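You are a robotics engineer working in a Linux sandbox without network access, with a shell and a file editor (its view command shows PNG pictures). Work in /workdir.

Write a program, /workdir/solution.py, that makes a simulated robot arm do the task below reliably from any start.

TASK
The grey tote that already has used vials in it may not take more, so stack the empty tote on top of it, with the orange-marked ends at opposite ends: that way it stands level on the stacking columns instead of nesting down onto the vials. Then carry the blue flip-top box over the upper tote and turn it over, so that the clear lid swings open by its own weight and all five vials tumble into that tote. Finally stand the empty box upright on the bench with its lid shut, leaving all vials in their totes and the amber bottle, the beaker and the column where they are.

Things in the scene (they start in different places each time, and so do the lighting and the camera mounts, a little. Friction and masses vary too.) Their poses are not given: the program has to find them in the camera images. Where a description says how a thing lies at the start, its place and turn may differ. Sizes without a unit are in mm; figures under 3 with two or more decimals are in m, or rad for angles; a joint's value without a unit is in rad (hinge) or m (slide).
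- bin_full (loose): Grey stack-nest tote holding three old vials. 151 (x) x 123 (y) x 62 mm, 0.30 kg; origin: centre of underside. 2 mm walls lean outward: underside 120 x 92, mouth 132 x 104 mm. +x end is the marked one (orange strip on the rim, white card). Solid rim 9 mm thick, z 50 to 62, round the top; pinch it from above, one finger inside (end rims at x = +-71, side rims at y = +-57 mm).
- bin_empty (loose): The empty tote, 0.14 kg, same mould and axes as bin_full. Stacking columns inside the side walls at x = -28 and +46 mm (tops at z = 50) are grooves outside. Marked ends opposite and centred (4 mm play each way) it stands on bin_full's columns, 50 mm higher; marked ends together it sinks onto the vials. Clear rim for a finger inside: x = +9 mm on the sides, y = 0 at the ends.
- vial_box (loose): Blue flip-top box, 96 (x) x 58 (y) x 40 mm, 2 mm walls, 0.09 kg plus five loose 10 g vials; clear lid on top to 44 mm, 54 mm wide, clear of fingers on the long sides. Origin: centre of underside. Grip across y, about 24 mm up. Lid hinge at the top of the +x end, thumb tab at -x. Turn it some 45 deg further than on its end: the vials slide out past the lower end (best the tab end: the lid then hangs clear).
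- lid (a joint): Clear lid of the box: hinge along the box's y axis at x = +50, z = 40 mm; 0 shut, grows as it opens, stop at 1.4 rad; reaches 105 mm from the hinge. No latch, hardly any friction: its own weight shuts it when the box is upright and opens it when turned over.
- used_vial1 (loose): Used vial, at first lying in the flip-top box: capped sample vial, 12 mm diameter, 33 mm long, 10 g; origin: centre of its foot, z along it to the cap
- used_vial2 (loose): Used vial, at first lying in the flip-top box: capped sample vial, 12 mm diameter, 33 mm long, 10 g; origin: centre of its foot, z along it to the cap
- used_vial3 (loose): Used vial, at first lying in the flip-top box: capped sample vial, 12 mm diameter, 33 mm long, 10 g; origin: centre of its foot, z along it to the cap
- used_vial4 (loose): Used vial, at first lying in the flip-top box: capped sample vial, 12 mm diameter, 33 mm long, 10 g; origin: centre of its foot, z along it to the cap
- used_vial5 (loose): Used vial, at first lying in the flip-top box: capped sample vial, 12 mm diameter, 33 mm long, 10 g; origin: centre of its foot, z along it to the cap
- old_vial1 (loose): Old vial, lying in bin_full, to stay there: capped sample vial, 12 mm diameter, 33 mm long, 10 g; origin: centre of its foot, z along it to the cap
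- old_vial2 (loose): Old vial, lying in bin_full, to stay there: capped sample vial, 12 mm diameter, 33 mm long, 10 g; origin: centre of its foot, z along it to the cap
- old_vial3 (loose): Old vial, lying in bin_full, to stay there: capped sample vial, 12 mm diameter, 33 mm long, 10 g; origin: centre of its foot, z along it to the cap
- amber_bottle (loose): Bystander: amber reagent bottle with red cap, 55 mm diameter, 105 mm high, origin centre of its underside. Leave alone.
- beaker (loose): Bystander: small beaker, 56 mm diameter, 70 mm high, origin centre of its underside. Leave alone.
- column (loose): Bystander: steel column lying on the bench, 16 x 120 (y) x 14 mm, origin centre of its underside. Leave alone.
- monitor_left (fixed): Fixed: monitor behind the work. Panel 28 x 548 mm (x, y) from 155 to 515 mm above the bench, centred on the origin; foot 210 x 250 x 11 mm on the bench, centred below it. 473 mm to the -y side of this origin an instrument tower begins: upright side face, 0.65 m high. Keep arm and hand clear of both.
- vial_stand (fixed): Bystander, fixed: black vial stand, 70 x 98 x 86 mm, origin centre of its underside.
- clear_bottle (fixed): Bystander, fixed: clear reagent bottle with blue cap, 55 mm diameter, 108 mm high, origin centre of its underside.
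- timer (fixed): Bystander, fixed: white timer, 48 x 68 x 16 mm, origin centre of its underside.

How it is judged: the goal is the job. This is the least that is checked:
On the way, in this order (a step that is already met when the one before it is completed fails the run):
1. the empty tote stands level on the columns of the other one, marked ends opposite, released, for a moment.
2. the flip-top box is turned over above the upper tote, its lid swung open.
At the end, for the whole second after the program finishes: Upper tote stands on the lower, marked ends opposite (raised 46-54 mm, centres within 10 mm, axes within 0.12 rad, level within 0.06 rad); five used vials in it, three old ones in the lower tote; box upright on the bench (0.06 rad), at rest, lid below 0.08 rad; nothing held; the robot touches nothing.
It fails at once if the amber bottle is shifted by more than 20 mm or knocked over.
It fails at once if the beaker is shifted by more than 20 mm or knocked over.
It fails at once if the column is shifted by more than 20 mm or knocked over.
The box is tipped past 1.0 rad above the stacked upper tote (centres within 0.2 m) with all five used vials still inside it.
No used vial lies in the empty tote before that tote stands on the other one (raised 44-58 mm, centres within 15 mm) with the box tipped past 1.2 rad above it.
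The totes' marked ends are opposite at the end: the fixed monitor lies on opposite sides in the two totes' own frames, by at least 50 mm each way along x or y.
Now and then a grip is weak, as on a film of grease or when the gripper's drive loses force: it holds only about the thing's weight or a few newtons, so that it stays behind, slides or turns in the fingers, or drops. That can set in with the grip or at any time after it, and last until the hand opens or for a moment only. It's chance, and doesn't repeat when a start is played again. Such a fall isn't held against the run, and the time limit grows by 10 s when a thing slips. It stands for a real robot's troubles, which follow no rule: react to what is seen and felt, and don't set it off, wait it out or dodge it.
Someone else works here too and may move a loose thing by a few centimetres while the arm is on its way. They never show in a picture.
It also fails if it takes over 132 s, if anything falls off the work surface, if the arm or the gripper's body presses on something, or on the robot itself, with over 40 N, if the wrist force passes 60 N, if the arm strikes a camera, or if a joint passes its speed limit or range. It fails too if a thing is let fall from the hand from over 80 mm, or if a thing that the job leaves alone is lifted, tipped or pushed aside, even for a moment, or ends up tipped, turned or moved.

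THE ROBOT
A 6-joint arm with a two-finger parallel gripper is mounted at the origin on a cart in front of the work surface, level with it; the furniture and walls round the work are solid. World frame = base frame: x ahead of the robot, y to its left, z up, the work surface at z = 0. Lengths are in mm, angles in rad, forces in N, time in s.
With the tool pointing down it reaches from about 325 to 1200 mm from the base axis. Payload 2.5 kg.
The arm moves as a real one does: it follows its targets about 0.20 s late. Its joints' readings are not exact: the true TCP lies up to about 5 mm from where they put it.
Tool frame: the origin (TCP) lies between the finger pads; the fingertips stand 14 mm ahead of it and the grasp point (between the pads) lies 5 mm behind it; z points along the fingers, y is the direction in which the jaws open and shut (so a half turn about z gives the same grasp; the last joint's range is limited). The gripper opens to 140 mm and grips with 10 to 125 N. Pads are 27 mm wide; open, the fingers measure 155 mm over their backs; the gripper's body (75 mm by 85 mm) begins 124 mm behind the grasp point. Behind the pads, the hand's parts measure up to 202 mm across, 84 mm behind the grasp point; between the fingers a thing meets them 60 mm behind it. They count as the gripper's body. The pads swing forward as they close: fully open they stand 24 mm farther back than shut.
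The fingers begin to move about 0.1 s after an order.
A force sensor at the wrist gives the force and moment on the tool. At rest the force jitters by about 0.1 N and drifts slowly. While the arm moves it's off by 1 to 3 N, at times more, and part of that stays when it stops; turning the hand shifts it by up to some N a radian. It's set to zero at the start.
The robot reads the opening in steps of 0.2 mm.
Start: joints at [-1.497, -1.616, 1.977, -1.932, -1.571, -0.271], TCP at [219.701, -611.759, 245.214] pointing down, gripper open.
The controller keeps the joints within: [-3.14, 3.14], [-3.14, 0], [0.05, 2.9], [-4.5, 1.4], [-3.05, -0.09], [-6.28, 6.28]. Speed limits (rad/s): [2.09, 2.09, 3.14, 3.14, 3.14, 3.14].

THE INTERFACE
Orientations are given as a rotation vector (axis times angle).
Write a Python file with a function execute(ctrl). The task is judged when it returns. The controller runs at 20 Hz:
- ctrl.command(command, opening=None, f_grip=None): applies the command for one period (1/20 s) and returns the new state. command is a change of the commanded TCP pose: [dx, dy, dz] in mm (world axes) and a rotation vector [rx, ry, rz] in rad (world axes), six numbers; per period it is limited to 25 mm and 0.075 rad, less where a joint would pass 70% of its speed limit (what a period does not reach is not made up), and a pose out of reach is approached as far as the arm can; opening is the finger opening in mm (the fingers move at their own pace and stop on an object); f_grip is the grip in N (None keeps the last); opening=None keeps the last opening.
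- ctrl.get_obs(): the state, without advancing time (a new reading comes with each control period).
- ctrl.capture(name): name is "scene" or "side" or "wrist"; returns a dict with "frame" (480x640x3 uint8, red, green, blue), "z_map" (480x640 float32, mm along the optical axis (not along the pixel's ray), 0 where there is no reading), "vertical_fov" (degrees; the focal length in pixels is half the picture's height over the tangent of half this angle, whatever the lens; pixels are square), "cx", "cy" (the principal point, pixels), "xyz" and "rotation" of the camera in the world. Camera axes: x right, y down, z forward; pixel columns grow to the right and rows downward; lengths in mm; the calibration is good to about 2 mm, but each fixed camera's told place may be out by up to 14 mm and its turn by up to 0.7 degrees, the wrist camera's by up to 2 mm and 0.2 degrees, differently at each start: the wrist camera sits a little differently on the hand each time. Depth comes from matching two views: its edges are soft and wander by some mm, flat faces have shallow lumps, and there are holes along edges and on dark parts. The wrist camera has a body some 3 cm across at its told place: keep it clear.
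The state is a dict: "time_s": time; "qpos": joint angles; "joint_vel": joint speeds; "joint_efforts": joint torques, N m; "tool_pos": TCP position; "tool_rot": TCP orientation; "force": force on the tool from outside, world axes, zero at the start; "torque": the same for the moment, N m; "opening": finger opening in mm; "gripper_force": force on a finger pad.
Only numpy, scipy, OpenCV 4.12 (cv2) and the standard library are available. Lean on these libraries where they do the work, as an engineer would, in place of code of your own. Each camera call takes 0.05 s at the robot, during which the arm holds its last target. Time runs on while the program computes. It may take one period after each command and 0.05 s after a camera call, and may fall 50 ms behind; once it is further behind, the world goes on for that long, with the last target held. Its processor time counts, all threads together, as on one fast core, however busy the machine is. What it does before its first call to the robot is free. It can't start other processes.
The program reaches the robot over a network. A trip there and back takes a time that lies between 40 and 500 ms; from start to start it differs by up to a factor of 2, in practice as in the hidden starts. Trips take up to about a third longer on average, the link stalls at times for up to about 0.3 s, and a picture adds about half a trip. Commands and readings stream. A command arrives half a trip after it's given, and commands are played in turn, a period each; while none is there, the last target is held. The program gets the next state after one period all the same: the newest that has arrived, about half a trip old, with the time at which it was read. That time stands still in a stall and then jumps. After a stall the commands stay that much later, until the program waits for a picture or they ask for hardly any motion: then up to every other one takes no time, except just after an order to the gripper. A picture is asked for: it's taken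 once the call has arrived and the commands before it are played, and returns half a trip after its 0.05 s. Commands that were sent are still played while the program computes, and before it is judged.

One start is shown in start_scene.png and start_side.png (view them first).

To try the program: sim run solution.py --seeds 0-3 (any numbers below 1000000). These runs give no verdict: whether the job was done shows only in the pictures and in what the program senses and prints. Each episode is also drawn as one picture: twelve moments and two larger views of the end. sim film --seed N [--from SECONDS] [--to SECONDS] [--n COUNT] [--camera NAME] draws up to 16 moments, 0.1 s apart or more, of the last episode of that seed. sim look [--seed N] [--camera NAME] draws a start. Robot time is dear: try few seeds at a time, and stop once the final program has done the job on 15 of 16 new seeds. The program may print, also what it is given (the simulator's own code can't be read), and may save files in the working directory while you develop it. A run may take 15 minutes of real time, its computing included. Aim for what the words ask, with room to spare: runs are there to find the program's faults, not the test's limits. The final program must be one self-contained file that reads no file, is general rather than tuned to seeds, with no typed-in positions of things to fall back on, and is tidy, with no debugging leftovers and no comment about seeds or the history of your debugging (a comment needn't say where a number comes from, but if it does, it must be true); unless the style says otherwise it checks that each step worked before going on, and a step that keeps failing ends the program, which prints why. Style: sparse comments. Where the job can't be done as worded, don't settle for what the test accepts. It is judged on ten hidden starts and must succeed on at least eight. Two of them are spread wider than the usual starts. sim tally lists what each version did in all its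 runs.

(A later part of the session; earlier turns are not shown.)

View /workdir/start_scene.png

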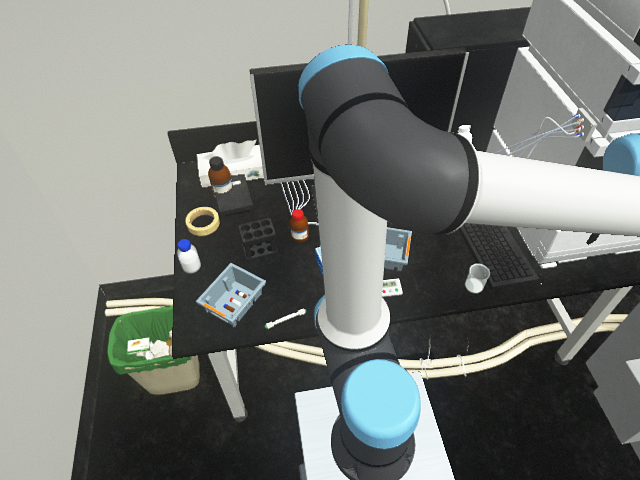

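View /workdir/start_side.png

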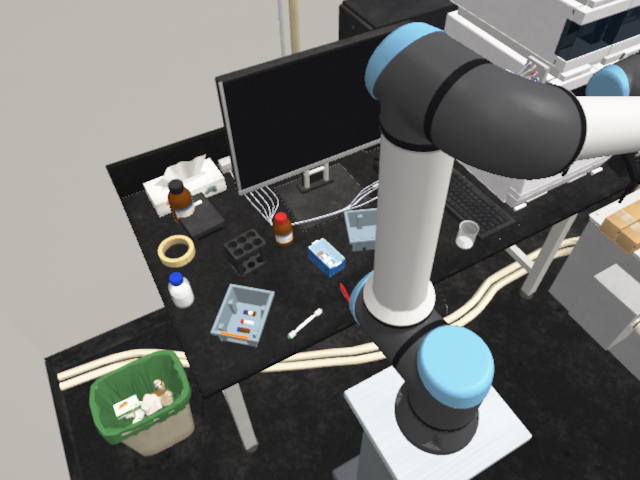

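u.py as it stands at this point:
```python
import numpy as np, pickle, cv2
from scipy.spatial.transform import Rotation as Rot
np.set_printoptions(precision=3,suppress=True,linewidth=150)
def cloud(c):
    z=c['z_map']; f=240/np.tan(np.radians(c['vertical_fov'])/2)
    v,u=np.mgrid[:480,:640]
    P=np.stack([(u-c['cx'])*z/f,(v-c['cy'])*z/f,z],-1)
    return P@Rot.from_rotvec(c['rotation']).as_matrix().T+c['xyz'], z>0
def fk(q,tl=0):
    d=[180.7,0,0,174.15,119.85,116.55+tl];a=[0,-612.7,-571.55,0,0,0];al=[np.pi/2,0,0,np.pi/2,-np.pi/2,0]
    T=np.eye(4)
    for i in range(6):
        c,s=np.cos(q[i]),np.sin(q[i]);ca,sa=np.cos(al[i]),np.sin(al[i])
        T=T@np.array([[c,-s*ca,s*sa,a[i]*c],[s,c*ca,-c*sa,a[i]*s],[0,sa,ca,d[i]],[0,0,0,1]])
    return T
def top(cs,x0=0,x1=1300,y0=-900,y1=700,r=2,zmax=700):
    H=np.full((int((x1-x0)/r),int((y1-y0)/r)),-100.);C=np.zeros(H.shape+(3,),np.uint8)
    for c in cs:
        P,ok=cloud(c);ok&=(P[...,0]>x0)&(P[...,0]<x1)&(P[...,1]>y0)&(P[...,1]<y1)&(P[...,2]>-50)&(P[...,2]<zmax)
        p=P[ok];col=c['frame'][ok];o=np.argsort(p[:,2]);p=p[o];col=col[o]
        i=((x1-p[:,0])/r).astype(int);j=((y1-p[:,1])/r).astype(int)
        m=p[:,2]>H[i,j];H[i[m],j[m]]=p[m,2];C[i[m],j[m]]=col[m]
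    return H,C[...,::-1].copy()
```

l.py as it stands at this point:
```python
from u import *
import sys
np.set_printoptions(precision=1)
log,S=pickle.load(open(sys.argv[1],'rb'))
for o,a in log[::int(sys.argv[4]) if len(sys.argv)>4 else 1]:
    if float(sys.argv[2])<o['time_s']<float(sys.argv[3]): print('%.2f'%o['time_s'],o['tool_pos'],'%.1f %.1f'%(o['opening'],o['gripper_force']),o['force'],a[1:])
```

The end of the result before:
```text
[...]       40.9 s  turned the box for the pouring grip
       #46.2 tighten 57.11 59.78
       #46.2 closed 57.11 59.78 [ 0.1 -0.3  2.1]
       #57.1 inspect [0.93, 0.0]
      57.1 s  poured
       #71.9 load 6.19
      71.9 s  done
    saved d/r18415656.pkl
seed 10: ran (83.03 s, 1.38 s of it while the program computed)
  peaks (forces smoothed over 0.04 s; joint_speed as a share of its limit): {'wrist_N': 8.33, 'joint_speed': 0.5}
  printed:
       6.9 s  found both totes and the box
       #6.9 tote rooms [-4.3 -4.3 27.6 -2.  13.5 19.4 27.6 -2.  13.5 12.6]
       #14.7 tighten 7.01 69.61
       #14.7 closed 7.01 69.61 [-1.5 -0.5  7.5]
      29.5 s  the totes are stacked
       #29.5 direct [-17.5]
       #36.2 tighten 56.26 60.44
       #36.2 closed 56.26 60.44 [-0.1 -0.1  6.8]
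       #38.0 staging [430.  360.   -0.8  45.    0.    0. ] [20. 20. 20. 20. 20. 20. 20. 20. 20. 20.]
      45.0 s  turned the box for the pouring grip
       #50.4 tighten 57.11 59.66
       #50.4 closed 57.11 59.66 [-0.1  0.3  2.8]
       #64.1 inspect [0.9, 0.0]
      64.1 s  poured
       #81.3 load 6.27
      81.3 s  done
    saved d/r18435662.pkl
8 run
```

```bash
cd /workdir; cat > ends.py <<'E'
import re,cv2,numpy as np,sys
t=open('o.txt').read()
I=[cv2.putText(cv2.resize(cv2.imread(p)[675:],(960,360)),s,(5,50),0,1,(0,255,255),2) for s,p in re.findall(r'seed (\d+) drawn, picture: (\S+)',t)]
I+=[I[0]*0]*(len(I)%2)
cv2.imwrite('m.png',np.vstack([np.hstack(I[k:k+2]) for k in range(0,len(I),2)]))
E
python3 ends.py; grep drawn o.txt; sed -n '/^seed 10: /,/saved/p' o.txt; grep -E "pour plan" o.txt | tr -d '\n'; sim tally | tail -2; sim film --seed 8 --from 39.5 --to 44 --n 12 --camera side
```

View /workdir/m.png

```text
seed 3 drawn, picture: /workdir/pics/film_18_3.png
seed 4 drawn, picture: /workdir/pics/film_18_4.png
seed 5 drawn, picture: /workdir/pics/film_18_5.png
seed 6 drawn, picture: /workdir/pics/film_18_6.png
seed 7 drawn, picture: /workdir/pics/film_18_7.png
seed 8 drawn, picture: /workdir/pics/film_18_8.png
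seed 9 drawn, picture: /workdir/pics/film_18_9.png
seed 10 drawn, picture: /workdir/pics/film_18_10.png
seed 10: ran (83.03 s, 1.38 s of it while the program computed)
  peaks (forces smoothed over 0.04 s; joint_speed as a share of its limit): {'wrist_N': 8.33, 'joint_speed': 0.5}
  printed:
       6.9 s  found both totes and the box
       #6.9 tote rooms [-4.3 -4.3 27.6 -2.  13.5 19.4 27.6 -2.  13.5 12.6]
       #6.9 grip [  9.  57.  60.   0.   0. 180.] 9 73.66
       #12.0 locate upper [547.7 330.5  -0.5 129.7  -0.1  -0.3] [5.74, 0.01]
       #14.7 tighten 7.01 69.61
       #14.7 closed 7.01 69.61 [-1.5 -0.5  7.5]
       #16.3 held [-0.5  6.9 -4.1 -0.6 -0.2  2.9] 8.1 0.05 66.85
       #22.9 held [-0.1  0.2  1.2  0.1 -0.  -0. ] 7.69 0.05 66.88
       #22.9 locate lower [ 555.4 -293.4    0.4 -144.3    0.2    0. ] [7.65, 0.01]
       #27.2 down [ 0.2 -0.3 -1.4]
       #29.5 locate upper [ 556.  -293.3   49.5   35.7   -0.3   -0.2] [1.13, 0.01]
      29.5 s  the totes are stacked
       #29.5 pour plan 6.66 -74.34 18
       #29.5 pour plan 8.94 35.66 10
       #29.5 pour plan 2.77 35.66 26
       #29.5 direct [-17.5]
       #29.5 grip [  0.    0.   21.1 180.    0.  180. ] 58 27.65
       #33.3 locate box [474.9  67.5  -1.  154.    0.4  -0.3] [3.92, 0.04]
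       #36.2 tighten 56.26 60.44
       #36.2 closed 56.26 60.44 [-0.1 -0.1  6.8]
       #38.0 held [-0.2 -1.  -0.7  1.   0.3  0. ] 1.24 0.02 33.73
       #38.0 staging [430.  360.   -0.8  45.    0.    0. ] [20. 20. 20. 20. 20. 20. 20. 20. 20. 20.]
       #41.5 held [-0.1 -0.4  0.2  1.   0.  -0. ] 1.53 0.04 33.73
       #43.6 down [-0.1 -0.1 -1.2]
      45.0 s  turned the box for the pouring grip
       #45.0 grip [ -3.4   0.   22.3 180.  -54.  180. ] 58 44.49
       #47.9 locate box [429.8 359.3  -4.1  43.   -0.3  -0.3] [3.32, 0.04]
       #50.4 tighten 57.11 59.66
       #50.4 closed 57.11 59.66 [-0.1  0.3  2.8]
       #52.2 held [ 0.5 -1.2 -0.9  2.  -0.4 -0.1] 1.58 0.04 59.98
       #58.6 held [0.1 0.7 0.8 0.  0.1 0. ] 0.78 0.04 60.24
       #58.6 locate upper [ 562.8 -294.3   48.7   35.6   -0.2   -0.5] [6.92, 0.0]
       #64.1 inspect [0.9, 0.0]
      64.1 s  poured
       #72.9 held [-1.  -0.1  0.2 -0.   0.2 -0.1] 0.75 0.04 62.35
       #75.0 down [ 0.1 -0.5 -1.1]
       #77.5 locate box [431.4 358.   -4.1  41.   -0.3  -0.2] [2.05, 0.04]
       #81.3 locate upper [ 561.6 -294.9   49.3   35.6   -0.3   -0.4] [1.5, 0.0]
       #81.3 load 6.27
      81.3 s  done
    saved d/r18435662.pkl
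       #26.3 pour plan 34.18 -124.08 10       #26.3 pour plan 21.27 -124.08 10       #26.3 pour plan 23.92 85.92 10       #22.8 pour plan 34.18 60.62 10       #22.8 pour plan 35.03 60.62 10       #22.8 pour plan 26.01 60.62 10       #26.7 pour plan 3.46 -79.94 26       #26.7 pour plan 11.97 40.06 10       #26.7 pour plan 9.71 40.06 10       #23.7 pour plan 18.17 10.16 10       #23.7 pour plan 19.12 10.16 10       #23.7 pour plan 18.59 10.16 10       #28.5 pour plan 30.81 42.22 10       #28.5 pour plan 14.51 52.22 10       #28.5 pour plan 5.88 52.22 10       #25.9 pour plan 21.56 108.46 10       #25.9 pour plan 29.18 88.46 10       #25.9 pour plan 22.92 88.46 10       #26.4 pour plan 22.24 70.5 10       #26.4 pour plan 33.31 60.5 10       #26.4 pour plan 13.65 40.5 10       #29.5 pour plan 6.66 -74.34 18       #29.5 pour plan 8.94 35.66 10       #29.5 pour plan 2.77 35.66 26version 5, dev.py: 8 runs, on seeds 3-10; peak wrist force 24 N, highest fall 67 mm, largest shift of a thing to be left alone 0 mm
The program as it stands hasn't run.
picture: /workdir/pics/part_1_8.png
```

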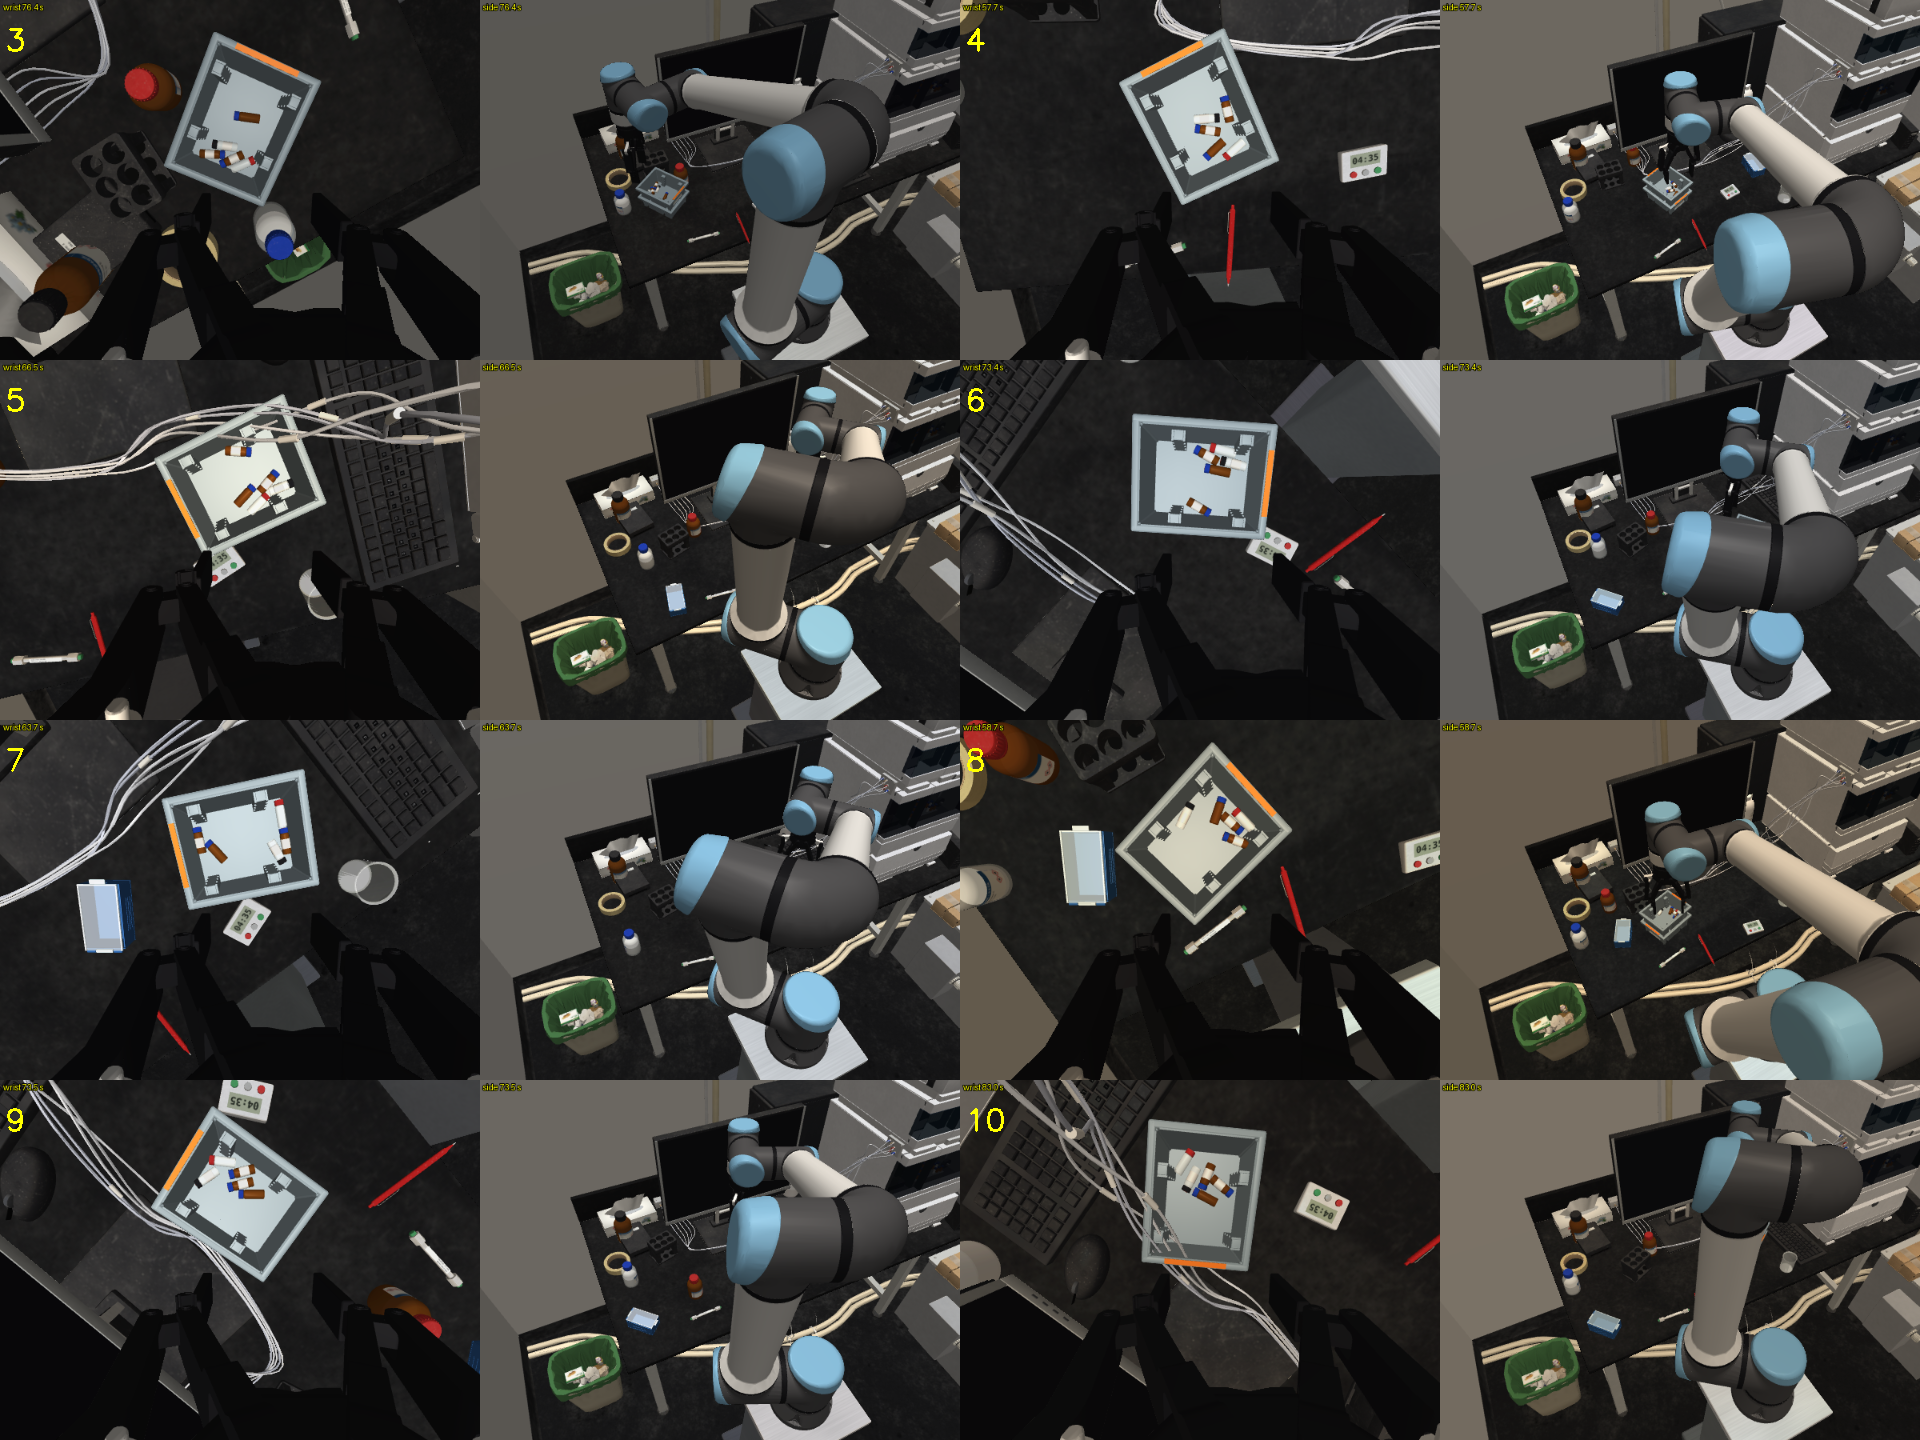

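```bash
cd /workdir; cat > g.py <<'E'
from u import *
import glob,sys,os
F=sys.argv[1:] or sorted(glob.glob('d/r*.pkl'))
im=np.full((len(F)*100,1800,3),255,np.uint8)
for k,f in enumerate(F):
    log,S=pickle.load(open(f,'rb'));t=np.array([o['time_s'] for o,a in log])*16
    cv2.line(im,(0,k*100+95),(1800,k*100+95),(180,)*3);cv2.putText(im,f,(1600,k*100+30),0,.5,(0,0,0))
    for fn,c in ((lambda o:o['gripper_force'],(0,0,255)),(lambda o:o['opening']*.6,(255,0,0)),(lambda o:2*np.linalg.norm(o['force']),(0,150,0))):
        cv2.polylines(im,[np.c_[t,[k*100+95-fn(o) for o,a in log]].astype(np.int32)],False,c)
cv2.imwrite('m2.png',im)
E
python3 g.py; python3 l.py d/r18435662.pkl 35.7 38
```

View /workdir/m2.png

View /workdir/pics/part_1_8.png

```text
35.79 [475.   67.5  20.2] 57.6 14.9 [-0.3 -0.3  3.2] ()
35.84 [475.3  67.5  20.3] 56.6 44.9 [ 0.2 -0.4  2.8] ()
35.88 [475.4  67.4  20.4] 56.3 60.6 [-0.5  0.1  6.2] ()
35.93 [475.4  67.4  20.4] 56.3 60.4 [-0.  -0.1  6.7] ()
35.98 [475.4  67.4  20.4] 56.3 60.4 [-0.1 -0.1  6.7] ()
36.01 [475.4  67.4  20.4] 56.3 60.4 [-0.2 -0.1  6.7] ()
36.02 [475.4  67.4  20.4] 56.3 60.4 [-0.2 -0.   6.8] ()
36.07 [475.4  67.4  20.4] 56.3 60.4 [-0.2 -0.   6.8] ()
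36.12 [475.4  67.4  20.4] 56.3 60.4 [-0.1 -0.1  6.8] ()
36.15 [475.4  67.4  20.4] 56.3 60.4 [-0.2 -0.1  6.8] ()
36.18 [475.4  67.4  20.4] 56.3 60.4 [-0.1 -0.1  6.8] ()
36.23 [475.4  67.4  20.4] 56.3 60.4 [-0.1 -0.1  6.8] ()
36.28 [475.4  67.4  20.4] 56.3 60.4 [-0.2 -0.   6.7] ()
36.43 [475.4  67.4  20.4] 56.1 60.5 [ 0.6 -0.6  4.1] ()
36.48 [475.4  67.4  20.4] 56.1 60.7 [-0.  -0.5  6. ] ()
36.53 [475.4  67.4  20.4] 56.3 59.1 [ 0.6 -0.6  3.9] ()
36.58 [475.2  67.5  20.3] 56.9 37.5 [ 0.3 -0.4  2.7] ()
36.60 [475.2  67.5  20.3] 56.9 35.3 [ 0.4 -0.6  2.8] ()
36.65 [475.2  67.5  20.3] 56.9 34.2 [ 0.5 -0.6  2.8] ()
36.70 [475.2  67.5  20.3] 56.9 34.1 [ 0.4 -0.5  2.8] ()
36.74 [475.2  67.5  20.3] 56.9 34.0 [ 0.4 -0.6  2.8] ()
36.79 [475.2  67.5  20.3] 56.9 34.1 [ 0.4 -0.5  2.2] ()
36.84 [475.1  67.5  20.3] 56.9 33.9 [ 0.3 -0.4  0.2] ()
36.87 [475.   67.5  20.3] 56.9 33.8 [ 0.  -0.3 -0.7] ()
36.92 [474.8  67.6  20.6] 56.9 33.7 [-0.5 -0.4 -1.5] ()
36.97 [474.7  67.6  21.2] 56.9 33.7 [-0.  -0.3 -1.5] ()
37.09 [474.7  67.6  25.3] 56.9 33.7 [ 0.4 -0.7 -1.8] ()
37.14 [474.7  67.6  27.8] 56.9 33.7 [-0.2 -0.7 -1.4] ()
37.15 [474.7  67.6  28.3] 56.9 33.7 [-0.3 -0.6 -1.5] ()
37.20 [474.7  67.6  31. ] 56.9 33.7 [ 0.3 -0.5 -1.8] ()
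37.25 [474.8  67.6  33.7] 56.9 33.7 [-0.1 -0.2 -1.4] ()
37.96 [474.8  67.6  41.9] 56.9 33.7 [-0.2 -0.2 -1.7] ()
```

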